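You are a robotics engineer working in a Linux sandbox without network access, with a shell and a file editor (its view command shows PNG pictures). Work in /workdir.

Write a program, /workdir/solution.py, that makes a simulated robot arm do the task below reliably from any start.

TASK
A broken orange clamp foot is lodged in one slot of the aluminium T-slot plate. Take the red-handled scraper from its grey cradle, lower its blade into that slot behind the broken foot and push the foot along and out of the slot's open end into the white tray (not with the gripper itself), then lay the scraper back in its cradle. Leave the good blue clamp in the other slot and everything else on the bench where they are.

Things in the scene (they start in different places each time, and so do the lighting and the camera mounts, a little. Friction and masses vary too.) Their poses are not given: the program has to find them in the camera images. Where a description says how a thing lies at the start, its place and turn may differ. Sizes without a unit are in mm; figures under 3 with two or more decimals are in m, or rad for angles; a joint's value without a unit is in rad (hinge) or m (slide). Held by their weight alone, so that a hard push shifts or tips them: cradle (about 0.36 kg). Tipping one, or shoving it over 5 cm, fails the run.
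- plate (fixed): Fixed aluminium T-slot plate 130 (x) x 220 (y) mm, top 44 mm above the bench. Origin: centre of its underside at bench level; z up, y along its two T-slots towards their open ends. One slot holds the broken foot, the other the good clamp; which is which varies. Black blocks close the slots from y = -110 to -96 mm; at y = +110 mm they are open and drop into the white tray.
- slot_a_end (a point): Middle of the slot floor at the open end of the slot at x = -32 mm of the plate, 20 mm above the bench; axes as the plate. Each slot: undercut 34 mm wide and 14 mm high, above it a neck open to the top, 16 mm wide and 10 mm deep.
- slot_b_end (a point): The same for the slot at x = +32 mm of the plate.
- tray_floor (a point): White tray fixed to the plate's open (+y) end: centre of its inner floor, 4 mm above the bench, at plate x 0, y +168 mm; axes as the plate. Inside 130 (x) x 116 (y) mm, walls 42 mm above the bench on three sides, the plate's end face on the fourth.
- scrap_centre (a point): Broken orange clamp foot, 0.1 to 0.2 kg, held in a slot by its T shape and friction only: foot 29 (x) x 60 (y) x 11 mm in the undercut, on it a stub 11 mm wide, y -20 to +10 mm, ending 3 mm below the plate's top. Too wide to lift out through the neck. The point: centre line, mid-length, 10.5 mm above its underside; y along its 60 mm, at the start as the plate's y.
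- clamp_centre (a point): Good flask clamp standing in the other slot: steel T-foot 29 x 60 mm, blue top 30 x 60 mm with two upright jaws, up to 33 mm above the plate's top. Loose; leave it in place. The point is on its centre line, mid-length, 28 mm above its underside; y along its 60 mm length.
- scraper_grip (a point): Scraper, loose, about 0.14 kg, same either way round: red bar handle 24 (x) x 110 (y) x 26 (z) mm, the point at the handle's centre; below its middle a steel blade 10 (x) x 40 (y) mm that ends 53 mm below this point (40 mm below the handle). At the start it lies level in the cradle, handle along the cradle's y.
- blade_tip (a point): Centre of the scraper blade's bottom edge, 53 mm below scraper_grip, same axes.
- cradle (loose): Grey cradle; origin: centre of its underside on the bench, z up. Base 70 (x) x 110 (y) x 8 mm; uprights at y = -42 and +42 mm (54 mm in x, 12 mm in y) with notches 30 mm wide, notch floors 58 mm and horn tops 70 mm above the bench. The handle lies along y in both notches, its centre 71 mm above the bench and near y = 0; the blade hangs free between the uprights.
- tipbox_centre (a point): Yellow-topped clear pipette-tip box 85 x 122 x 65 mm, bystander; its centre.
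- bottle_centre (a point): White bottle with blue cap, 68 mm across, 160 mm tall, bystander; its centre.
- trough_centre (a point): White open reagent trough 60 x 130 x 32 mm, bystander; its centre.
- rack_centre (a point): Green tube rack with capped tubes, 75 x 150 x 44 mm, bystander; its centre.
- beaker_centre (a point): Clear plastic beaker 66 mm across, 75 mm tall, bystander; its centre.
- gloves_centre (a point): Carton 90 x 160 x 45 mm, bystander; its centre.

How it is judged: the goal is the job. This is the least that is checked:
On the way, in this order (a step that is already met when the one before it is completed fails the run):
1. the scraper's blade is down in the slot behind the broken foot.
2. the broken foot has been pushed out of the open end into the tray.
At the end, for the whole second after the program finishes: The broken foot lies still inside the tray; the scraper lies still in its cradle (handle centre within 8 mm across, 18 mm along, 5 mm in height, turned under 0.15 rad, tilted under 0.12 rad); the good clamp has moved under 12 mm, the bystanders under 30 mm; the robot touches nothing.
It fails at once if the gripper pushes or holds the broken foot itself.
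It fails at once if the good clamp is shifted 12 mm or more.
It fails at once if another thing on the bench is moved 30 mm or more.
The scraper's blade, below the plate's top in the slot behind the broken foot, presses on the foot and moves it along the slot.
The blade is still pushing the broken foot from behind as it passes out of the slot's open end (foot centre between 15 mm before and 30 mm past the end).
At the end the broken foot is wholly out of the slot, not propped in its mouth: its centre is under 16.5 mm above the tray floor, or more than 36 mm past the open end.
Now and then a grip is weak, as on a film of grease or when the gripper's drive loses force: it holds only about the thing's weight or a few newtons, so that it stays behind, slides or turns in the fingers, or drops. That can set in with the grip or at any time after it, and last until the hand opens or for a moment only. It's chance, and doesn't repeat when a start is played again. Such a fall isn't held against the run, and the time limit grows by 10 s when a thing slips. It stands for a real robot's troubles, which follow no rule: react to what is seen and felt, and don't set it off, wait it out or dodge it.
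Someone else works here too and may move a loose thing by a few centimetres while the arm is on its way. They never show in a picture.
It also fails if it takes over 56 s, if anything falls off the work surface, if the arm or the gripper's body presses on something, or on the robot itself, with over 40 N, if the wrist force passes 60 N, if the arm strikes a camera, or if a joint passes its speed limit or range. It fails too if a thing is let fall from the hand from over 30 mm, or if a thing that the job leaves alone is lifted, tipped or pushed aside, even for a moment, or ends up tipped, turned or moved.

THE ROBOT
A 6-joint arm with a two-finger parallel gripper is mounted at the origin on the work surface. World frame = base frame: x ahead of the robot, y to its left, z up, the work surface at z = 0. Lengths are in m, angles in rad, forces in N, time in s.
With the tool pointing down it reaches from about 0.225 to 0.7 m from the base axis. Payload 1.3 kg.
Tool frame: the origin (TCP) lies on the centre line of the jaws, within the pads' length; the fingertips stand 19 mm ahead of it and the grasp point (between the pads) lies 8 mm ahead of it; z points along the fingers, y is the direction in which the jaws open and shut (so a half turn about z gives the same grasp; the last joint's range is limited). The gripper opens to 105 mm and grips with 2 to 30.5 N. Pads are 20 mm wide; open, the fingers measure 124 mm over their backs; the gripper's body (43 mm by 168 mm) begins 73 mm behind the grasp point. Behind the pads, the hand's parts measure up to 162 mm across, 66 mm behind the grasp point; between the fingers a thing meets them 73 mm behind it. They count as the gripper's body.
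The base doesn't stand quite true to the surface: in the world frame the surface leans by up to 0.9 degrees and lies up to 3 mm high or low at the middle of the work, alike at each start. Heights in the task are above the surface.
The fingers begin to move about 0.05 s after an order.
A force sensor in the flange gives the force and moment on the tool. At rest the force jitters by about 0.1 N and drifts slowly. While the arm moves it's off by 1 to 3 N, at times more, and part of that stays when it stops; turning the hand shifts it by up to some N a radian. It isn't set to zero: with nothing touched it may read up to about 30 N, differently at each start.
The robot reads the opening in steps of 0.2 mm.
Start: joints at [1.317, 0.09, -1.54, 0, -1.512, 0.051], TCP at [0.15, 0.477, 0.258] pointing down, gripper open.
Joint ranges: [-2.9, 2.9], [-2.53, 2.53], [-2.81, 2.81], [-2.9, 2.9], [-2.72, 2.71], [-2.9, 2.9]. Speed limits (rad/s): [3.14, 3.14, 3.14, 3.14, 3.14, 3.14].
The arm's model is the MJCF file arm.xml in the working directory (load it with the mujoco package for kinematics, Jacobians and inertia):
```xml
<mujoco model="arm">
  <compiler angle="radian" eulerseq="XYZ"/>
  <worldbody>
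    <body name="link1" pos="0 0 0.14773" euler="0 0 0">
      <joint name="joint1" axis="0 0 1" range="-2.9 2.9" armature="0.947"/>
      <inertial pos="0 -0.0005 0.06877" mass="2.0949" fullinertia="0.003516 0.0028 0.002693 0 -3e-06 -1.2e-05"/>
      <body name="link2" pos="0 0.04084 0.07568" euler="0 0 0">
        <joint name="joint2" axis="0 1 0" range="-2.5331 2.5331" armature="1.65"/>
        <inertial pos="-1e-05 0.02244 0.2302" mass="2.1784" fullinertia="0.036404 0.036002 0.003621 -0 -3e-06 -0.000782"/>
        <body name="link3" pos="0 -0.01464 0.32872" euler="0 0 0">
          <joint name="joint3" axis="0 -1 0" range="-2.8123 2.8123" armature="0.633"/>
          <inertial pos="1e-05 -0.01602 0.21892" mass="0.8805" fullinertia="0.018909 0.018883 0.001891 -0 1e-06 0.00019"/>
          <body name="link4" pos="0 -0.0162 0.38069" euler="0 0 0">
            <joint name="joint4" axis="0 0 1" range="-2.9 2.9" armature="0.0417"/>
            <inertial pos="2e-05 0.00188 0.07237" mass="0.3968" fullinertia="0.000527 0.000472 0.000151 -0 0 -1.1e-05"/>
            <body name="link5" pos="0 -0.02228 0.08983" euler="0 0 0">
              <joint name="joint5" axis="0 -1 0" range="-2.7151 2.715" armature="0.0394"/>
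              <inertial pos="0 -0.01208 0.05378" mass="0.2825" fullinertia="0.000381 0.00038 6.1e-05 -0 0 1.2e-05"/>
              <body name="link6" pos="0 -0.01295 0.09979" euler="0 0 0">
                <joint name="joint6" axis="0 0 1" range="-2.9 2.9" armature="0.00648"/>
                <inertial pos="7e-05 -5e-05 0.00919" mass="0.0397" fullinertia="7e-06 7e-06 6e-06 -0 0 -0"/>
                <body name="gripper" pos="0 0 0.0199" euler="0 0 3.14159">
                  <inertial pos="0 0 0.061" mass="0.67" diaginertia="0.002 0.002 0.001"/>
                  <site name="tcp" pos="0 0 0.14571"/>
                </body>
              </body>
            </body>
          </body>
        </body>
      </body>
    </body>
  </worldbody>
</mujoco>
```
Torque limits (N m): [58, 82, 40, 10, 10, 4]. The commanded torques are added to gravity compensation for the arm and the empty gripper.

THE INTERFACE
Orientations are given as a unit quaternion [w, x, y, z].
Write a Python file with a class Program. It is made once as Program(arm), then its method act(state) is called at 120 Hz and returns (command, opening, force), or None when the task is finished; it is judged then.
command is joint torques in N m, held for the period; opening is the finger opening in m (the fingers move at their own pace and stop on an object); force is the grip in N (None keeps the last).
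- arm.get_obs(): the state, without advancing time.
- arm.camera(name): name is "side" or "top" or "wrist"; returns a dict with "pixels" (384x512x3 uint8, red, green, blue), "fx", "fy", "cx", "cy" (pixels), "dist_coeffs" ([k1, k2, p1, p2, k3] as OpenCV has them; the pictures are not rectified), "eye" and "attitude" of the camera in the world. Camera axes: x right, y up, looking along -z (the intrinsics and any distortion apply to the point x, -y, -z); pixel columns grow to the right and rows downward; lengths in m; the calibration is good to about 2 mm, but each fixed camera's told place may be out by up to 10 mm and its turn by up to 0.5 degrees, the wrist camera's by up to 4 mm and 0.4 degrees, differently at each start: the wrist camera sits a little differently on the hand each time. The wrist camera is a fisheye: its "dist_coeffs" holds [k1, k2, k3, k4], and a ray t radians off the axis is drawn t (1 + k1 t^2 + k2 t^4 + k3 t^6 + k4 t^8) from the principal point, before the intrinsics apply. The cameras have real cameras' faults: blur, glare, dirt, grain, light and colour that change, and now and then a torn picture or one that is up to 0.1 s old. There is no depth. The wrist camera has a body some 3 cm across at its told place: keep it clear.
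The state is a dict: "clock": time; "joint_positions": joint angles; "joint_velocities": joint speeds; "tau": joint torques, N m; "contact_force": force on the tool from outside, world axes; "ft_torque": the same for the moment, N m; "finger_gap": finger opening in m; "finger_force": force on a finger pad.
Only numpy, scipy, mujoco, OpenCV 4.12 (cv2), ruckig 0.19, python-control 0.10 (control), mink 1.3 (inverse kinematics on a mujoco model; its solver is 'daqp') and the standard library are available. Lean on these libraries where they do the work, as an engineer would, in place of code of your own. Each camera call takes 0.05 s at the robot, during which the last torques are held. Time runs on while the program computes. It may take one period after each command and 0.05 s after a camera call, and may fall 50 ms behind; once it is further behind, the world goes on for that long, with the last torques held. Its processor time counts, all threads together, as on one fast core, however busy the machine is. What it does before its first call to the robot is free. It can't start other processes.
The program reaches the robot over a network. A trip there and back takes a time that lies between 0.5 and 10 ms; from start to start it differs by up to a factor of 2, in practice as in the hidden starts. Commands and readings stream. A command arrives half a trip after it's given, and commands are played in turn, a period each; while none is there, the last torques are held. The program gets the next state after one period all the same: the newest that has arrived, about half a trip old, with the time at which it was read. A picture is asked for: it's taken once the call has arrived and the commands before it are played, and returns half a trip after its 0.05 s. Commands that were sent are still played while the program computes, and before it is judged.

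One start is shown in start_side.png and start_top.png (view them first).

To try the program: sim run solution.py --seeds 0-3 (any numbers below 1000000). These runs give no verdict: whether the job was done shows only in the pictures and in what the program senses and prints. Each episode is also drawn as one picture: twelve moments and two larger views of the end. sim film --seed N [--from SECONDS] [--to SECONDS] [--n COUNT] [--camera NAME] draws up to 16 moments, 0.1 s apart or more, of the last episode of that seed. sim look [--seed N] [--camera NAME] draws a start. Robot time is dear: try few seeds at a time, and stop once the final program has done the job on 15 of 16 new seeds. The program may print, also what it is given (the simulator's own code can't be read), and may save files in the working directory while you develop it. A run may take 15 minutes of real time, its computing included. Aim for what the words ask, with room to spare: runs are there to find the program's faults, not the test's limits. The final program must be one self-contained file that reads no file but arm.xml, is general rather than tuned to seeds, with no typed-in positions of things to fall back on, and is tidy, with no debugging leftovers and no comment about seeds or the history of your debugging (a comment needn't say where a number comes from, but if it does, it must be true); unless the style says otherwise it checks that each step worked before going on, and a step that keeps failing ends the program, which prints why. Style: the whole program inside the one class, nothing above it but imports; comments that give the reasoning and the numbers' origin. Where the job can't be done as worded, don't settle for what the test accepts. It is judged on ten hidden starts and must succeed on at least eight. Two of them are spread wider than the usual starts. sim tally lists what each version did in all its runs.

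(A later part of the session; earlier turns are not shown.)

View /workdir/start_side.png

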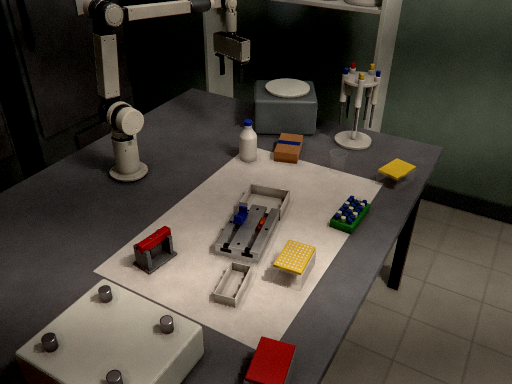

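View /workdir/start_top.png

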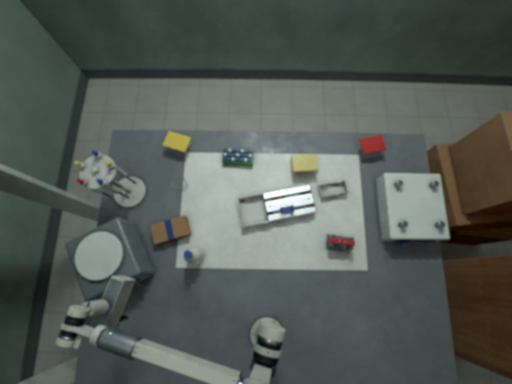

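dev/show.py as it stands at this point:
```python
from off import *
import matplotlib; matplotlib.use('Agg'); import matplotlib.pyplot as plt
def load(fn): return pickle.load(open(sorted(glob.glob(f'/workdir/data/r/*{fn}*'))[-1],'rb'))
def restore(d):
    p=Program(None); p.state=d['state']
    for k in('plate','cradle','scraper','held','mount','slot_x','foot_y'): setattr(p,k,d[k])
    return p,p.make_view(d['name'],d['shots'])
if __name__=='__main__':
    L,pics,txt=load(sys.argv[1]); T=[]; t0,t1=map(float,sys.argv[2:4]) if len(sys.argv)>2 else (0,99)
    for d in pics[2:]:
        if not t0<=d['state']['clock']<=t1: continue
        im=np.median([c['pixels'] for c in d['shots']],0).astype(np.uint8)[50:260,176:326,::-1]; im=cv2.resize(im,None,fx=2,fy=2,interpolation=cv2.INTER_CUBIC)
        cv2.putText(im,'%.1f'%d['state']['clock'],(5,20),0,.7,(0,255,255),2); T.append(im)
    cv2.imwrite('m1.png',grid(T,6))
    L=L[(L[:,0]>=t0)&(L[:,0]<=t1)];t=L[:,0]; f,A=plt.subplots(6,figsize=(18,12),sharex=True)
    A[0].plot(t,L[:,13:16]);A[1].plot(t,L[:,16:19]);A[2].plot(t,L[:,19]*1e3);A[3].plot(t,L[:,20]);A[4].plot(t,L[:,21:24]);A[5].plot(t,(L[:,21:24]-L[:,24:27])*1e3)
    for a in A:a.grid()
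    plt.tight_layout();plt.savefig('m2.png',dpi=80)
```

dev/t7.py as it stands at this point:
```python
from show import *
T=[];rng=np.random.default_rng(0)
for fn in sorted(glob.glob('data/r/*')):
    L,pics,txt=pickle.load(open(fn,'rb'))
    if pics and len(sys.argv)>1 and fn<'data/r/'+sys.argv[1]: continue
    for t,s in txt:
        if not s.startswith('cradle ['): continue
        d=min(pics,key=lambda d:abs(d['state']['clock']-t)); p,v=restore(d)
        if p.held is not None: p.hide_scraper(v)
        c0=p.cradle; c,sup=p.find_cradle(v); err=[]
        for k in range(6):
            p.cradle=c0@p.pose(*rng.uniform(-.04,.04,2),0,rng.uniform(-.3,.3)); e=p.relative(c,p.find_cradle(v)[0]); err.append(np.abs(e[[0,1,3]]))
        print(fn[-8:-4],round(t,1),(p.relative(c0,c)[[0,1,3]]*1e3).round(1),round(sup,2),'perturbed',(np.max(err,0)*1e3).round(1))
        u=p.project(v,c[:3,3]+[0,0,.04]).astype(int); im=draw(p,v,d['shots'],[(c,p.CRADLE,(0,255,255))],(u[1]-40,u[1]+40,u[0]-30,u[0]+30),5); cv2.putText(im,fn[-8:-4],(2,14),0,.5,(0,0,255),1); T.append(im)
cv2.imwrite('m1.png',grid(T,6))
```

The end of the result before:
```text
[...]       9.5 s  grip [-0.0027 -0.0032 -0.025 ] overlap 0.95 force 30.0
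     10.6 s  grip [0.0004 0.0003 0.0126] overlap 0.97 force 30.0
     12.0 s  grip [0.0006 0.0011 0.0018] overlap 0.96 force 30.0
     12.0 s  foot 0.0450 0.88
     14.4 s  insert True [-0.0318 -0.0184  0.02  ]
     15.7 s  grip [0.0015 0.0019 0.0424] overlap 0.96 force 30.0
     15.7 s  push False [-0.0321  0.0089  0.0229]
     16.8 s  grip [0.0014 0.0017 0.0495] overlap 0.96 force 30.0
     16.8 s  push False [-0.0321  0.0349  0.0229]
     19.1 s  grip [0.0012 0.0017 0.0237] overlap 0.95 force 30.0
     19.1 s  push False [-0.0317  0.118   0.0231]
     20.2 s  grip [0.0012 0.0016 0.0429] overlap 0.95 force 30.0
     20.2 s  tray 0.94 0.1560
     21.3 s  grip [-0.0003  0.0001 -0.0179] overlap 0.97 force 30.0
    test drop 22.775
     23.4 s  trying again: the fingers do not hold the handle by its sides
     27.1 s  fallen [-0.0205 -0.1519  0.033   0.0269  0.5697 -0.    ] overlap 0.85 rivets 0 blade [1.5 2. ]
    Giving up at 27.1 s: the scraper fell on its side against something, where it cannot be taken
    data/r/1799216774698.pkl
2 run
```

```bash
cd /workdir; python dev/show.py 680970 24 45; cp m1.png m3.png; python dev/t7.py 1799216570000
```

View /workdir/m1.png

View /workdir/m3.png

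```text
6226 23.7 [ 0.1 -5.8 11.6] 0.71 perturbed [ 0.1 11.5  4.5]
6226 28.7 [ 0.1 -0.5  3.4] 0.78 perturbed [0.  0.7 7.9]
6870 23.5 [ 0.8 -1.7 10.6] 0.75 perturbed [ 0.3 14.6  7.1]
6870 28.6 [0.4 0.4 4.7] 0.77 perturbed [0.  0.2 0.9]
9166 32.1 [-1.5  4.8  8.6] 0.78 perturbed [0.2 0.2 6.2]
9166 37.1 [-0.  -1.4 -3.3] 0.79 perturbed [0.1 0.1 1.9]
4993 31.5 [-2.1 -5.2 -1.3] 0.84 perturbed [0.3 0.2 4.4]
4993 36.6 [-0.8  0.4  4.2] 0.79 perturbed [0.1 0.1 1.5]
6674 34.3 [-0.1  7.1  8.7] 0.88 perturbed [0.1 0.  1.8]
6674 39.4 [-0.1 -0.4 -6.4] 0.82 perturbed [0.  0.1 0.7]
0970 36.6 [-0.6 -8.8 -0.4] 0.63 perturbed [ 0.3 13.   7.4]
0970 41.7 [ 0.1 12.3 -0.3] 0.85 perturbed [0.  0.1 0.9]
7438 17.9 [ 1.7  8.2 -3.8] 0.92 perturbed [0.2 0.1 2.2]
7438 48.5 [ 0.5 -0.3  4.1] 0.88 perturbed [0.  0.  1.3]
7438 53.5 [-0.3  0.4 -4.6] 0.77 perturbed [0.1 0.1 1.2]
```

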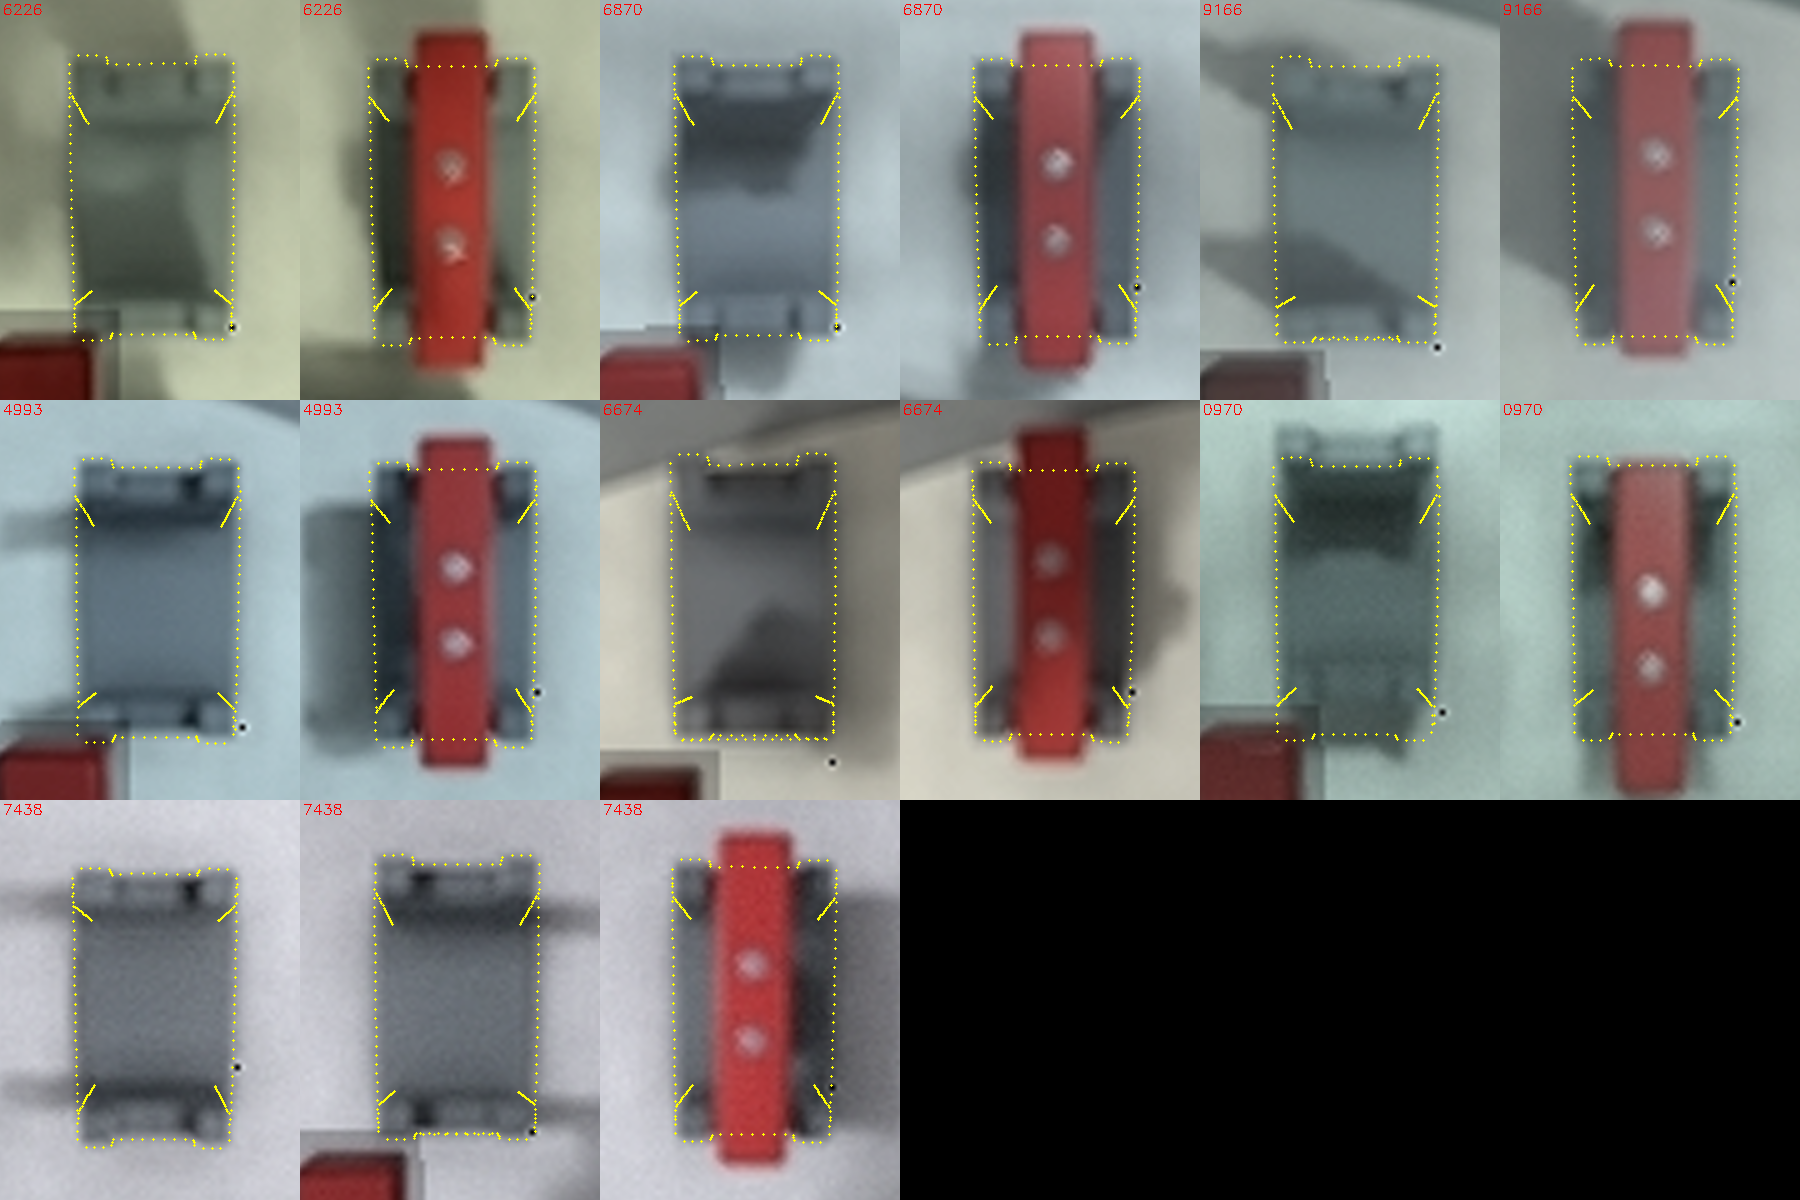

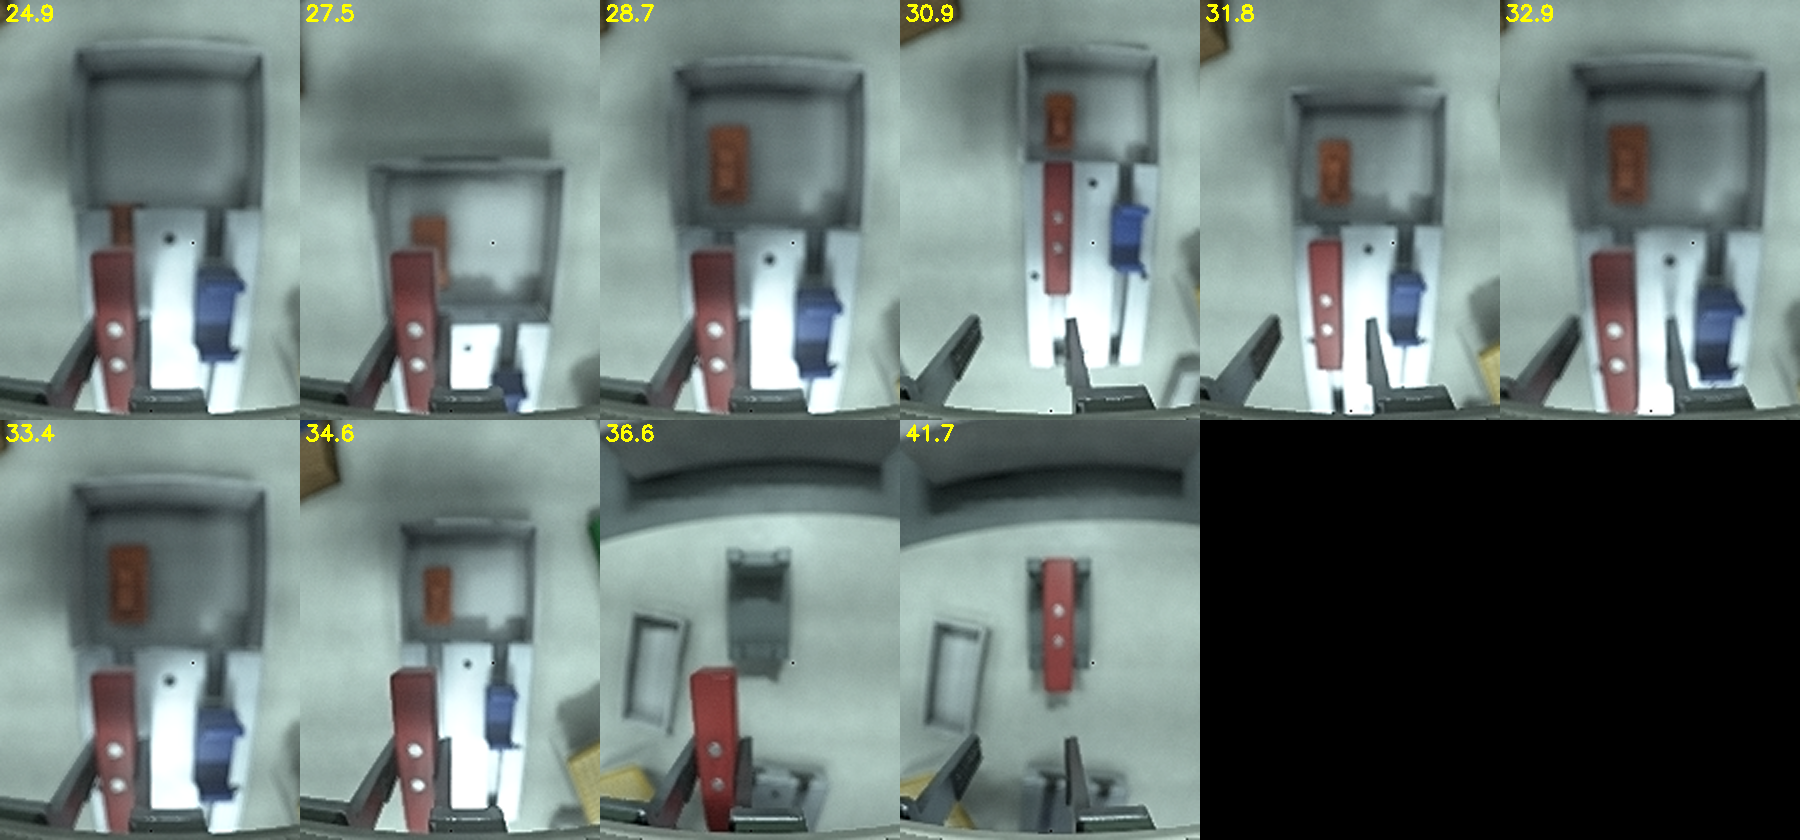

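```bash
cd /workdir; sed -n '/def search/,$p' solution.py
```

```bash
cd /workdir; cat > dev/t9.py <<'E'
from show import *
seen=set()
for fn in sorted(glob.glob('data/r/*')):
    L,pics,txt=pickle.load(open(fn,'rb')); key=tuple(pics[0]['shots'][0]['eye'].round(4))
    if key in seen: continue
    seen.add(key); vs=[restore(d)[1] for d in pics[:3]]; p=restore(pics[2])[0]; true=pics[-1]['plate']; S=[]
    orig=p.search
    def spy(*a,**k): r=orig(*a,**k); S.append(r[0]); return r
    p.search=spy; pl=p.towards_tray(vs,p.find_plate(vs,*p.work_area(),np.arange(0,np.pi,.07),.005)); p.find_handle(vs,*p.work_area(),.078,.005)
    for v in vs: v.clear=v.clear*(1-p.outline(v,true,[(-45,45,-110,110,40,50)]))*(1-p.outline(v,p.bench_frame.__func__(type('X',(),dict(plate=true,coordinates=p.coordinates,pose=p.pose))(),pics[3]['scraper']),[(-30,30,-75,75,50,90)]))
    p.find_plate(vs,*p.work_area(),np.arange(0,np.pi,.07),.005); p.find_handle(vs,*p.work_area(),.078,.005)
    print(fn[-8:-4],'plate %.2f vs %.2f  tray %.2f vs %.2f handle %.2f vs %.2f'%(S[0],S[4],max(S[1:3]),min(S[1:3]),S[3],S[5]),p.relative(true,pl)[[0,1,3]].round(3))
E
python dev/t9.py
```

```text
    def search(self, views, layers, frame, half_size, yaws, cell):
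        """Template search in the x-y plane of a frame; returns the best score and pose.

        A layer is (feature, height, patches) and a patch (x, y, width, length, weight), in mm.
        The feature is laid flat at that height, and the score is the weighted sum of its
        means over the patches.
        """
        radius = max(np.hypot(abs(x) + w / 2, abs(y) + l / 2)
                     for _, _, patches in layers for x, y, w, l, _ in patches)
        n = int(radius / 1e3 / cell) + 1
        x, y = np.meshgrid(*(cell * np.arange(-m, m + 1) for m in n + np.int32(np.divide(half_size, cell))))
        maps = []
        for feature, height, _ in layers:
            points = self.apply(frame, np.dstack([x, y, np.full_like(x, height / 1e3)]))
            total = count = 0
            for view in views:
                pixels = self.project(view, points)
                clear = self.sample(view.clear, pixels)
                total, count = total + clear * self.sample(getattr(view, feature), pixels), count + clear
            maps.append(total / np.maximum(count, 1))
        x, y = x[n:-n, n:-n], y[n:-n, n:-n]
        in_reach = np.linalg.norm(self.apply(frame, np.dstack([x, y, 0 * x]))[..., :2], axis=-1) < self.REACH

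        best = -np.inf, None
        step = cell * 1e3
        across, along = np.meshgrid(*[step * np.arange(-n, n + 1, dtype=np.float32)] * 2)
        for yaw in yaws:
            u, v = across * np.cos(yaw) + along * np.sin(yaw), along * np.cos(yaw) - across * np.sin(yaw)
            score = 0
            for flat, (_, _, patches) in zip(maps, layers):
                template = np.zeros_like(across)
                for px, py, width, length, weight in patches:
                    patch = (np.clip((width / 2 - abs(u - px)) / step + .5, 0, 1)
                             * np.clip((length / 2 - abs(v - py)) / step + .5, 0, 1))
                    template += weight * patch / patch.sum()
                score = score + cv2.matchTemplate(flat, template, cv2.TM_CCORR)
            score = np.where(in_reach, score, -np.inf)
            peak = score.argmax()
            if score.flat[peak] > best[0]:
                best = score.flat[peak], (x.flat[peak], y.flat[peak], 0, yaw)
        if best[1] is None:
            raise self.Failed("what is looked for lies out of reach")
        return best[0], frame @ self.pose(*best[1])

    def contour(self, view, pose, boxes):
        """Points on the boxes' visible outline, in their own frame, with the edges'
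        directions and the outward normals of the faces turned away."""
        eye = self.apply(np.linalg.inv(pose), self.camera_pose(view)[:3, 3])
        boxes = np.reshape(boxes, (-1, 3, 2)) / 1e3
        rows = []
        for owner, box in enumerate(boxes):
            facing = np.c_[eye < box[:, 0], eye > box[:, 1]]
            for (i, j), a, b in itertools.product(itertools.permutations(range(3), 2), (0, 1), (0, 1)):
                if facing[i, a] and not facing[j, b]:
                    k = 3 - i - j
                    count = max(2, int(np.ptp(box[k]) / .004))
                    row = np.zeros((count, 10))
                    row[:, i], row[:, j] = box[i, a], box[j, b]
                    row[:, k] = np.linspace(box[k, 0] + .003, box[k, 1] - .003, count)
                    row[:, 3 + k], row[:, 6 + j], row[:, 9] = 1, 2 * b - 1, owner
                    rows.append(row)
        points, tangents, normals, owners = np.split(np.vstack(rows), [3, 6, 9], axis=1)
        # Drop a point if, just outside its own box, another box lies in the line of sight.
        rays = points + .0005 * normals - eye + 1e-9
        crossings = (boxes[None] - eye[:, None]) / rays[:, None, :, None]
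        enter, leave = crossings.min(3).max(2), crossings.max(3).min(2)
        seen = ~((enter < leave) & (enter < 1.001) & (owners != np.arange(len(boxes)))).any(1)
        return points[seen], tangents[seen], normals[seen]

    def find_rivets(self, view, pose):
        """(view, rivet, pixel) for each that shows as a hole in the red within 6 mm of its place."""
        x, y = np.meshgrid(np.arange(-7, 8) / 1e3, np.arange(-12, 13) / 1e3)
        found = []
        for rivet in self.RIVETS:
            pixels = self.project(view, self.apply(pose, rivet + np.dstack([x, y, 0 * x])))
            red = self.sample(view.paint, pixels)
            around = cv2.morphologyEx(red, cv2.MORPH_CLOSE, np.ones((13, 1), np.uint8))
            hole = (around - red)[3:-3]
            if hole.max() > .2 * max(around.max(), .1) and self.sample(view.clear, pixels[12, 7]) > .5:
                core = np.maximum(hole - .6 * hole.max(), 0)
                found.append((view, rivet, np.average(pixels[3:-3].reshape(-1, 2), 0, core.ravel())))
        return found

    def find_edges(self, view, feature, boxes, pose, reach):
        """Looks up to reach pixels to either side of the outline for where the feature falls off.

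        Returns the outline's points, the edges' pixels, the outward directions, how clear
        each edge is, and its length in the picture.
        """
        points, tangents, normals = self.contour(view, pose, boxes)
        pixels, ahead, outside = (self.project(view, self.apply(pose, points + .001 * d))
                                  for d in (0, tangents, normals))
        out = (ahead - pixels)[:, ::-1] * [1, -1]
        out *= np.sign(np.sum(out * (outside - pixels), 1, keepdims=True))
        length = np.linalg.norm(out, axis=1) + 1e-9
        out /= length[:, None]
        offsets = np.arange(-reach - 1, reach + 1.1, .25)
        profile = self.sample(getattr(view, feature), pixels[:, None] + offsets[:, None] * out[:, None])
        fall, offsets = profile[:, :-8] - profile[:, 8:], offsets[4:-4]
        peak = (fall * np.exp(-.5 * (offsets / (1.5 * reach)) ** 2)).argmax(1)
        strength = fall[np.arange(len(peak)), peak]
        clarity = np.clip(strength / max(np.percentile(strength, 70), .03), 0, 1)
        clarity *= self.sample(view.clear, pixels) > .99
        return points, pixels + offsets[peak, None] * out, out, clarity, length

    def fit_outline(self, views, feature, boxes, pose, spread):
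        """Fits a pose to the edges in some views, searching ever closer to the outline.

        spread is how far each of the pose's own six coordinates may be off, 0 if it is known.
        Returns the pose and the share of the outline that lies on an edge.
        """
        free = np.flatnonzero(spread)

        def posed(values):
            change = np.zeros(6)
            change[free] = values[:-1]
            return pose @ self.pose(*change * spread)

        def misses(values):
            # The last unknown is the pixel or so by which bright surroundings bleed inwards.
            now = posed(values)
            outline = [np.sum((self.project(view, self.apply(now, points)) - pixels) * out, 1)
                       for view, (points, pixels, out, _, _) in zip(views, edges)]
            dots = [self.project(view, self.apply(now, rivet)) - pixel for view, rivet, pixel in rivets]
            return np.r_[np.concatenate(outline) - values[-1], np.ravel(dots)]

        values = np.zeros(len(free) + 1)
        for reach in (6, 3, 2):
            edges = [self.find_edges(view, feature, boxes, posed(values), reach) for view in views]
            rivets = [sighting for view in views if boxes is self.HANDLE
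                      for sighting in self.find_rivets(view, posed(values))]
            clarity, length = (np.concatenate([found[i] for found in edges]) for i in (3, 4))
            trust = np.r_[clarity * np.sqrt(length / length.mean()), [3.] * 2 * len(rivets)]
            # arcsinh tames false matches, while the spreads keep their full pull.
            values = least_squares(lambda v: np.r_[trust * np.arcsinh(misses(v) / (.25 * reach)), v],
                                   values, max_nfev=10).x
        on_edge = (clarity > .3) & (abs(misses(values)[:len(length)]) < 1)
        return posed(values), np.average(on_edge, weights=length)

    def red_overlap(self, view, pose):
        """How well the handle at a pose explains the red around it: intersection over union."""
        inside = self.outline(view, pose, self.HANDLE) * view.clear
        near = self.outline(view, pose, [(-24, 24, -80, 80, -20, 20)]) * view.clear
        level = np.percentile(view.red[inside > 0], 75) if inside.any() else 0
        red = (view.red > max(.5 * level, .15)) * near
        return np.sum(inside * red) / max(np.sum(np.maximum(inside, red)), 1)

    def find_plate(self, views, frame, half_size, yaws, cell):
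        """Two dark slots between light lands, and colour in the slots."""
        slots = [(x, 0, 14, 220, .5) for x in (-32, 32)]
        lands = [(0, 0, 36, 220, -.6), (-54, 0, 14, 220, -.2), (54, 0, 14, 220, -.2)]
        blue = [(-32, 0, 30, 180, .3), (32, 0, 30, 180, .3), (0, 0, 24, 180, -.6)]
        screws = [(x, y, 6, 6, .5) for x, y, _ in self.SCREWS * 1e3]
        layers = [("groove", 44, slots + lands), ("blue", 55, blue), ("spot", 44, screws)]
        return self.search(views, layers, frame, half_size, yaws, cell)[1]

    def towards_tray(self, views, plate):
        """The plate's top is alike both ways round; the tray's walls tell its open end."""
        walls = [("edge", 35, [(-66, 170, 12, 100, 1), (66, 170, 12, 100, 1), (0, 226, 130, 14, 1)])]
        ways = [plate, plate @ self.pose(yaw=np.pi)]
        return max(ways, key=lambda way: self.search(views, walls, way, (0, 0), [0], .003)[0])

    def find_screws(self, view, plate):
        """(view, screw, pixel) for each screw head that shows near where it should."""
        found = []
        for screw in self.SCREWS:
            column, row = self.project(view, self.apply(plate, screw)).round().astype(int)
            window = (view.spot * view.clear)[row - 3:row + 4, column - 3:column + 4]
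            if window.shape == (7, 7) and window.max() > .12:
                row, column = np.unravel_index(window.argmax(), (7, 7)) + np.array([row, column]) - 3
                depth = view.groove[row - 2:row + 3, column - 2:column + 3] - .6 * view.groove[row, column]
                m = cv2.moments(np.maximum(depth, 0))
                found.append((view, screw, np.array([m["m10"], m["m01"]]) / m["m00"] + [column - 2, row - 2]))
        return found

    def fit_plate(self, sightings, plate):
        """Fits the plate and the wrist camera's mount together. Returns both and, for each
        sighting, whether it agrees. The spreads are about half the task's stated limits."""
        spread = np.array([.05, .05, .002, .2, .007, .007] + [.0023] * 3 + [.004] * 3)

        def poses(values):
            return plate @ self.pose(*(values * spread)[:6]), self.pose(*(values * spread)[6:])

        def residuals(values):
            pose, mount = poses(values)
            misses = [self.project(view, self.apply(pose, screw), mount) - pixel
                      for view, screw, pixel in sightings]
            return np.r_[np.arcsinh(np.ravel(misses) / .15), values]  # a head is found to about 0.15 pixels
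        fit = least_squares(residuals, np.zeros(12), max_nfev=40)
        return *poses(fit.x), np.abs(fit.fun[:-12]).reshape(-1, 2).max(1) < 2.3

    def find_foot(self, views, slot_x):
        """How orange the best 60 mm of a slot is, and that stretch's centre along the plate."""
        foot = [("warm", 34, [(0, 0, 10, 60, 1), (0, -37, 10, 10, -.2), (0, 37, 10, 10, -.2)])]
        score, pose = self.search(views, foot, self.plate @ self.pose(x=slot_x, y=.02), (.002, .1), [0], .001)
        return score, self.relative(self.plate, pose)[1]

    def find_handle(self, views, frame, half_size, height, cell):
        bar = [("red", height * 1e3, [(0, 0, 24, 110, 1.5), (0, 0, 70, 156, -1.5)])]
        score, pose = self.search(views, bar, frame, half_size, np.arange(0, np.pi, .1), cell)
        return score, pose @ self.pose(z=height)

    def bench_frame(self, pose):
        """The frame on the bench under a pose, with its yaw. The plate's fit gives the lean."""
        x, y, _, yaw = self.coordinates(np.linalg.solve(self.plate, pose))[:4]
        return self.plate @ self.pose(x, y, 0, yaw)

    def find_cradle(self, view):
        """The cradle near its last known place, and the share of its outline that was seen."""
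        spread = [.02, .02, 0, .2, 0, 0]
        ends = (-42, 42)
        dark = [("shade", 8, [(0, 0, 70, 110, 3), (0, 0, 86, 126, -3)]),
                ("shade", 70, [(0, y, w, l, k) for y in ends for w, l, k in ((54, 12, .5), (66, 24, -.5))])]
        # Off the mat it is no darker than the bench, and only its edges tell.
        lines = [("edge", 8, [(x, 0, 5, 90, 1) for x in (-34, 34)] + [(0, 0, 50, 50, -1)]),
                 ("edge", 64, [(0, 1.1 * y, 54, 6, .5) for y in ends])]
        starts = [self.cradle] + [self.search([view], layers, self.cradle, (.06, .06), np.arange(-.4, .41, .1), .003)[1]
                                  for layers in (dark, lines)]
        fits = [self.fit_outline([view], "shade", self.CRADLE, start, spread) for start in starts]
        # Another place must be clearly better than the last known one.
        return fits[np.argmax([support for _, support in fits] + np.array([.05, 0, 0]))]

    # --------------------------------------------------------------------- steps

    def say(self, text):
        print(f"{self.state['clock']:5.1f} s  {text}")

    def camera_over(self, spot, height):
        """The hand pose, with the spot's yaw, that puts the wrist camera straight over it."""
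        x, y, _, yaw = self.coordinates(spot)[:4]
        return self.pose(x, y, height, yaw) @ self.pose(*-self.lens[:2])

    def work_area(self):
        """Centre and half size of the bench that the arm can reach ahead of it."""
        return self.pose(x=.46), (.26, .56)

    def survey(self):
        """Finds plate and scraper roughly, with all three cameras so that glare in one is no loss."""
        views = []
        for name in ("top", "side"):
            views.append((yield from self.look(name)))
        # From the middle of the arm's reach, well above the 160 mm bottle, the fisheye sees it all.
        yield from self.move(self.pose(.42, 0, .23))
        views.append((yield from self.look()))
        self.lens = np.linalg.solve(views[-1].hand, views[-1].told)[:3, 3]
        area = self.work_area()
        plate = self.find_plate(views, *area, np.arange(0, np.pi, .07), .005)
        self.plate = self.towards_tray(views, plate)
        self.scraper = self.find_handle(views, *area, self.REST_HEIGHT + .007, .005)[1]

    def measure_plate(self):
        """Measures the plate from both ends. The wrist camera may sit 4 mm off, more than the
        blade's 3 mm of play; views half a turn apart reveal that offset."""
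        views, sightings = [], []
        # Glare may hide screws, so further viewpoints are in reserve. At 0.115 m the
< truncated lines 256-406 >
... no wider: the uprights are 72 mm apart
        yield from self.move(self.hand(self.q_ref) @ self.pose(z=.06), speed=.15, accel=.8)
        yield from self.rise(.15 - self.hand()[2, 3])
        self.scraper = self.cradle @ self.pose(z=self.REST_HEIGHT)

    def locate_scraper(self):
        """Ends with the scraper upright and measured, and returns the view of it."""
        if self.scraper is None:
            pose, upright = yield from self.find_fallen()
            if upright:
                self.scraper = pose
            else:
                yield from self.stand_up(pose)
        view = yield from self.look_over(self.scraper, .15)
        self.see_scraper(view)
        return view

    def see_cradle(self, view):
        cradle, support = self.find_cradle(view)
        self.say(f"cradle {self.relative(self.cradle, cradle).round(4)} {support:.2f}")
        shift = self.relative(self.cradle, cradle)
        if abs(shift[0]) < .004 and abs(shift[3]) < .05:
            # It has not been moved sideways. Shadows bias each fit by a millimetre or two, so
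            # the earlier measurement counts as much as this one.
            shift[[0, 3]] /= 2
        if support > .4:
            self.cradle = self.cradle @ self.pose(*shift)

    def seated(self, view):
        """Whether the handle lies in both notches. They leave it 3 mm and 0.07 rad of play."""
        if np.linalg.norm(self.relative(self.cradle, self.scraper)[:2]) > .06:
            return False
        self.see_cradle(view)
        across, along, _, turn = abs(self.relative(self.cradle, self.scraper)[:4])
        self.say(f"seated {across:.4f} {along:.4f} {turn:.3f}")
        return across < .005 and along < .012 and turn < .09

    # ------------------------------------------------------ handling the scraper

    def see_grip(self, view):
        """Checks the scraper's pose in the hand. The flat pads leave it three freedoms: to
        slide along, to slide down and to turn about the line between them."""
        if abs(self.state["finger_gap"] - .024) > .0015:
            self.scraper = self.held = None
            raise self.Retry("the fingers do not hold the handle by its sides")
        best, pose = 0, view.hand @ self.held
        for slide, turn in itertools.product((0, -.02, .02), (0, -.35, .35)):
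            start = view.hand @ self.held @ self.pose(y=slide, roll=turn)
            fit = self.fit_outline([view], "paint", self.HANDLE, start, [0, .006, .004, 0, .1, 0])[0]
            overlap = self.red_overlap(view, fit)
            if overlap > best + .05:
                best, pose = overlap, fit
            if best > .75:
                break
        if best < .5:
            self.scraper = self.held = None
            raise self.Retry("the handle does not show between the fingers")
        seen = np.linalg.solve(view.hand, pose)
        change = self.relative(self.held if self.gripped is None else self.gripped, seen)
        self.say(f"grip {change.round(4)[[1,2,4]]} overlap {best:.2f} force {self.state['finger_force']:.1f}")
        # With the light, the fit of a firmly held handle wanders by up to 4 mm and 0.13 rad.
        if np.linalg.norm(change[:3]) > (.008 if self.gripped is None else .006) or abs(change[4]) > .17:
            self.held, self.slipped = seen, self.gripped is not None
        if self.state["finger_force"] < self.GRIP / 3:
            self.slipped = True
        if self.gripped is None:
            self.gripped = seen
        self.hide_scraper(view)

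    def grasp(self):
        """The hand pose and the opening to take the upright scraper with."""
        scraper, opening = self.scraper, self.OPEN
        x, y, z, yaw, tilt, _ = self.relative(self.plate, scraper)
        lean = abs(abs(x) - self.SLOT_X)
        if lean < .024 and abs(y) < self.SLOT_END and z < .085 and max(abs(yaw), abs(tilt)) < .25:
            # In a slot it may lean, its handle up to 15 mm aside. Jaws that close on the
            # slot's centre line set it upright; 70 mm is as wide as the clamp allows.
            scraper = self.plate @ self.pose(np.sign(x) * self.SLOT_X, y, self.SLOT_FLOOR + self.BLADE_DEPTH)
            opening = np.clip(2 * (lean + .022), self.OPEN, .07)
        return self.handier([scraper @ self.pose(z=self.GRIP_DEPTH, yaw=yaw)
                             for yaw in (-np.pi / 2, np.pi / 2)]), opening

    def pick_up(self):
        """Grips the handle. Someone may move it meanwhile, so it is looked at again from
        just above, and once more from between the fingers."""
        for _ in range(3):
            grasp, self.opening = self.grasp()
            yield from self.move(self.pose(z=.045) @ grasp)
            self.see_scraper((yield from self.look()))
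            grasp, self.opening = self.grasp()
            if np.linalg.norm(self.relative(grasp, self.hand())[:2]) > .008:
                continue
            blocked = yield from self.move(grasp, speed=.1, accel=.6, limit=2 * self.TOUCH)
            before = self.scraper
            self.see_scraper((yield from self.look()))
            across, along, _, turn = abs(self.relative(before, self.scraper)[:4])
            if not blocked and across < .005 and along < .007 and turn < .08:
                break
            yield from self.rise(.045)
        else:
            raise self.Retry("the hand could not be lined up with the handle")
        if self.gripped is None:  # never taken yet, so it lies in the cradle
            self.cradle = self.bench_frame(self.scraper)
        yield from self.set_fingers(0.)
        self.held = self.pose(z=-self.GRIP_DEPTH, yaw=-np.pi / 2)
        self.gripped, self.slipped = None, False
        self.see_grip((yield from self.look()))

    def let_go(self):
        """Opens the fingers and takes them straight up, clear of the handle."""
        if self.held is not None:
            # In the cradle or in a slot, the handle ends up level and at much the same height.
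            self.scraper = self.bench_frame(self.hand() @ self.held) @ self.pose(z=self.REST_HEIGHT)
            self.held = None
        yield from self.set_fingers(self.OPEN)
        if self.hand()[2, 3] < .13:
            yield from self.rise(.135 - self.hand()[2, 3], speed=.3)

    def lift_out(self):
        """Lifts the scraper straight up, and sets it back if it slips."""
        self.pushing = False
        lift = self.CARRY - self.relative(self.plate, self.hand() @ self.held)[2]
        yield from self.rise(lift, speed=.2, accel=.8)
        if self.state["finger_gap"] < .02:
            self.held = None
            raise self.Retry("the scraper stayed behind")
        self.see_grip((yield from self.look()))
        if self.slipped:
            yield from self.feel_down(lift + .003)
            raise self.Retry("the scraper slipped as it was lifted")

    # ------------------------------------------------------------------- the job

    def in_slot(self, y, tip, aside=0.):
        """The scraper's pose with its blade's tip at a place along the slot and a height."""
        return self.plate @ self.pose(self.slot_x + aside, y, tip + self.BLADE_DEPTH)

    def blade(self):
        """The blade's tip in the plate's frame."""
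        return self.relative(self.plate, self.hand() @ self.held @ self.pose(z=-self.BLADE_DEPTH))[:3]

    def ready_to_push(self):
        """Whether the blade is down in the foot's slot, behind it, with the camera leading."""
        x, y, z = self.blade()
        return (abs(x - self.slot_x) < .01 and (self.pushing or self.SLOT_START < y < self.foot_y)
                and z < self.SLOT_FLOOR + .008 and (self.hand() @ self.held)[:3, 1] @ self.plate[:3, 1] > .98)

    def behind_foot(self):
        """Where the blade goes in: 12 mm behind the foot, or midway if room is short."""
        rear = self.foot_y - self.FOOT_HALF
        return max(rear - self.BLADE_HALF - .012, (rear + self.SLOT_START) / 2)

    def insert(self):
        """Brings the blade down to the slot's floor behind the foot."""
        # From 20 mm further back, the handle does not hide the foot.
        yield from self.carry(self.in_slot(self.behind_foot() - .02, self.CARRY - self.BLADE_DEPTH), accel=1.)
        view = yield from self.look()
        self.see_grip(view)
        score, y = self.find_foot([view], self.slot_x)
        self.say(f"foot {y:.4f} {score:.2f}")
        if score > .15 and abs(y - self.foot_y) > .006:
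            self.foot_y = y
        # Should the blade land on the foot, try further back; should it land on the plate's
        # top, to either side in steps of half its play.
        first = self.behind_foot()
        further = max(first - .03, self.SLOT_START + self.BLADE_HALF + .005)
        for y, aside in ((first, 0), (further, 0), *((first, aside) for aside in (.003, -.003, .006, -.006))):
            yield from self.carry(self.in_slot(y, self.PLATE_TOP + .01, aside), speed=.2, accel=.8)
            touched = yield from self.feel_down(.042)
            self.say(f"insert {touched} {self.blade().round(4)}")
            if not touched or self.slipped and self.blade()[2] < self.PLATE_TOP - .01:
                raise self.Retry("the scraper slipped on its way into the slot")
            if self.ready_to_push():
                return
            yield from self.rise(self.PLATE_TOP + .01 - self.blade()[2])
        raise self.Failed("the blade does not go into the slot")

    def push(self):
        """Pushes the foot into the tray, then draws the blade back along the slot."""
        # 3 mm above the floor the blade meets 8 mm of the foot's rear face, and in the tray
        # it still reaches the stub.
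        self.pushing = True
        x, start, floor = self.blade()
        aside, tip = x - self.slot_x, floor + .003
        yield from self.carry(self.in_slot(start, tip, aside))
        # The grip is checked once the foot has started, and again before the foot's centre
        # nears the end. From there one even stroke takes the blade's front 28 mm past the end.
        lead = self.FOOT_HALF + self.BLADE_HALF
        for goal in (min(self.foot_y + .015, self.SLOT_END), self.SLOT_END - .025, self.SLOT_END + self.FOOT_HALF + .028):
            if goal - lead < self.blade()[1] + .005:
                continue
            jammed = yield from self.carry(self.in_slot(goal - lead, tip, aside), speed=.05, accel=.3, limit=30.)
            self.see_grip((yield from self.look()))
            self.say(f"push {jammed} {self.blade().round(4)}")
            if jammed or self.slipped:
                break
        # Drawn back, the blade has the slot's floor under it and the tray is in view.
        back = self.pose(*self.plate[:3, 1] * min(-.005, .04 - self.blade()[1]))
        yield from self.move(back @ self.hand(self.q_ref), speed=.15, accel=.8, limit=20.)
        view = yield from self.look()
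        self.see_grip(view)
        self.see_foot(view)
        if self.slipped or not self.foot_out:
            yield from self.feel_down(.008)
            raise self.Retry("the scraper slipped in the slot" if self.slipped else "the foot is not in the tray")

    def see_foot(self, view):
        """The foot is out if it shows in the tray with its rear 6 mm or more from the plate."""
        foot = [("warm", 18, [(0, 0, 29, 60, 1)])]
        score, pose = self.search([view], foot, self.plate @ self.pose(y=.16), (.06, .06),
                                  np.arange(-1.5, 1.6, .15), .002)
        y = self.relative(self.plate, pose)[1]
        self.foot_out = score > .25 and y > self.SLOT_END + self.FOOT_HALF + .006
        self.say(f"tray {score:.2f} {y:.4f}")
        if not self.foot_out:
            score, y = self.find_foot([view], self.slot_x)
            self.foot_y = max(self.foot_y, y if score > .15 else -1)

    def put_back(self):
        """Lays the scraper in the cradle, which may have been moved since it was last seen."""
        # The hand stops short of the cradle to look at it: on the plate's side, where there
        # is nothing as tall as the blade is high, unless joint 6 cannot turn that way.
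        self.cradle = min((self.cradle @ self.pose(yaw=yaw) for yaw in (0, np.pi)), key=lambda way: (
            abs(self.wrist_angle(way @ np.linalg.inv(self.held))) > 2.5, way[:3, 1] @ (self.plate - way)[:3, 3]))
        for last_try in (False, True):
            # This puts the camera over the cradle's centre line with nothing in between.
            yield from self.carry(self.cradle @ self.pose(self.lens[1], -.095, self.CARRY), accel=1.)
            view = yield from self.look()
            self.see_grip(view)
            self.see_cradle(view)
            # On a horn the handle stops 12 mm high: then try to either side, by the notch's play.
            height = self.CARRY
            for aside in (0, .003, -.003):
                yield from self.carry(self.cradle @ self.pose(x=aside, z=height), accel=1.)
                touched = yield from self.feel_down(height - self.REST_HEIGHT + .008)
                height = self.relative(self.cradle, self.hand() @ self.held)[2]
                self.say(f"laid {touched} {height:.4f}")
                if touched and height < self.REST_HEIGHT + .007:
                    self.cradle = self.cradle @ self.pose(x=aside)
                    return
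                if not touched or height > self.REST_HEIGHT + .02:
                    break
                height += .004
                yield from self.rise(.004)
            else:
                if last_try or self.slipped:  # askew in the fingers, it will settle when let go
                    yield from self.carry(self.cradle @ self.pose(z=height))
                    return
            self.scraper, self.slipped = self.cradle @ self.pose(z=self.REST_HEIGHT), False
            yield from self.lift_out()
        raise self.Failed("the handle does not go into the cradle's notches")

    def job(self):
        yield from self.survey()
        yield from self.measure_plate()
        self.cradle = self.bench_frame(self.scraper)
        self.scraper = self.cradle @ self.pose(z=self.REST_HEIGHT)
        # Each round starts from what is seen, so it serves as the last one's check as well.
        for _ in range(7):
            try:
                view = yield from self.locate_scraper()
                if self.foot_out and self.seated(view):
                    self.say("the foot is in the tray and the scraper in its cradle")
                    return
                yield from self.pick_up()
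                if not self.foot_out:
                    if not self.ready_to_push():
                        yield from self.lift_out()
                        yield from self.insert()
                    yield from self.push()
                yield from self.lift_out()
                yield from self.put_back()
            except self.Retry as why:
                self.say(f"trying again: {why}")
            yield from self.let_go()
        raise self.Failed("too many tries went wrong")
```

```text
Traceback (most recent call last):
  File "/workdir/dev/t9.py", line 10, in <module>
    for v in vs: v.clear=v.clear*(1-p.outline(v,true,[(-45,45,-110,110,40,50)]))*(1-p.outline(v,p.bench_frame.__func__(type('X',(),dict(plate=true,coordinates=p.coordinates,pose=p.pose))(),pics[3]['scraper']),[(-30,30,-75,75,50,90)]))
                                                                                                ~~~~~~~~~~~~~~~~~~~~~~^^^^^^^^^^^^^^^^^^^^^^^^^^^^^^^^^^^^^^^^^^^^^^^^^^^^^^^^^^^^^^^^^^^^^^^^^^^^^^^^^^^^^^^^^^
  File "/workdir/solution.py", line 561, in bench_frame
    x, y, _, yaw = self.coordinates(np.linalg.solve(self.plate, pose))[:4]
                   ~~~~~~~~~~~~~~~~^^^^^^^^^^^^^^^^^^^^^^^^^^^^^^^^^^^
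TypeError: Program.coordinates() takes 1 positional argument but 2 were given
```

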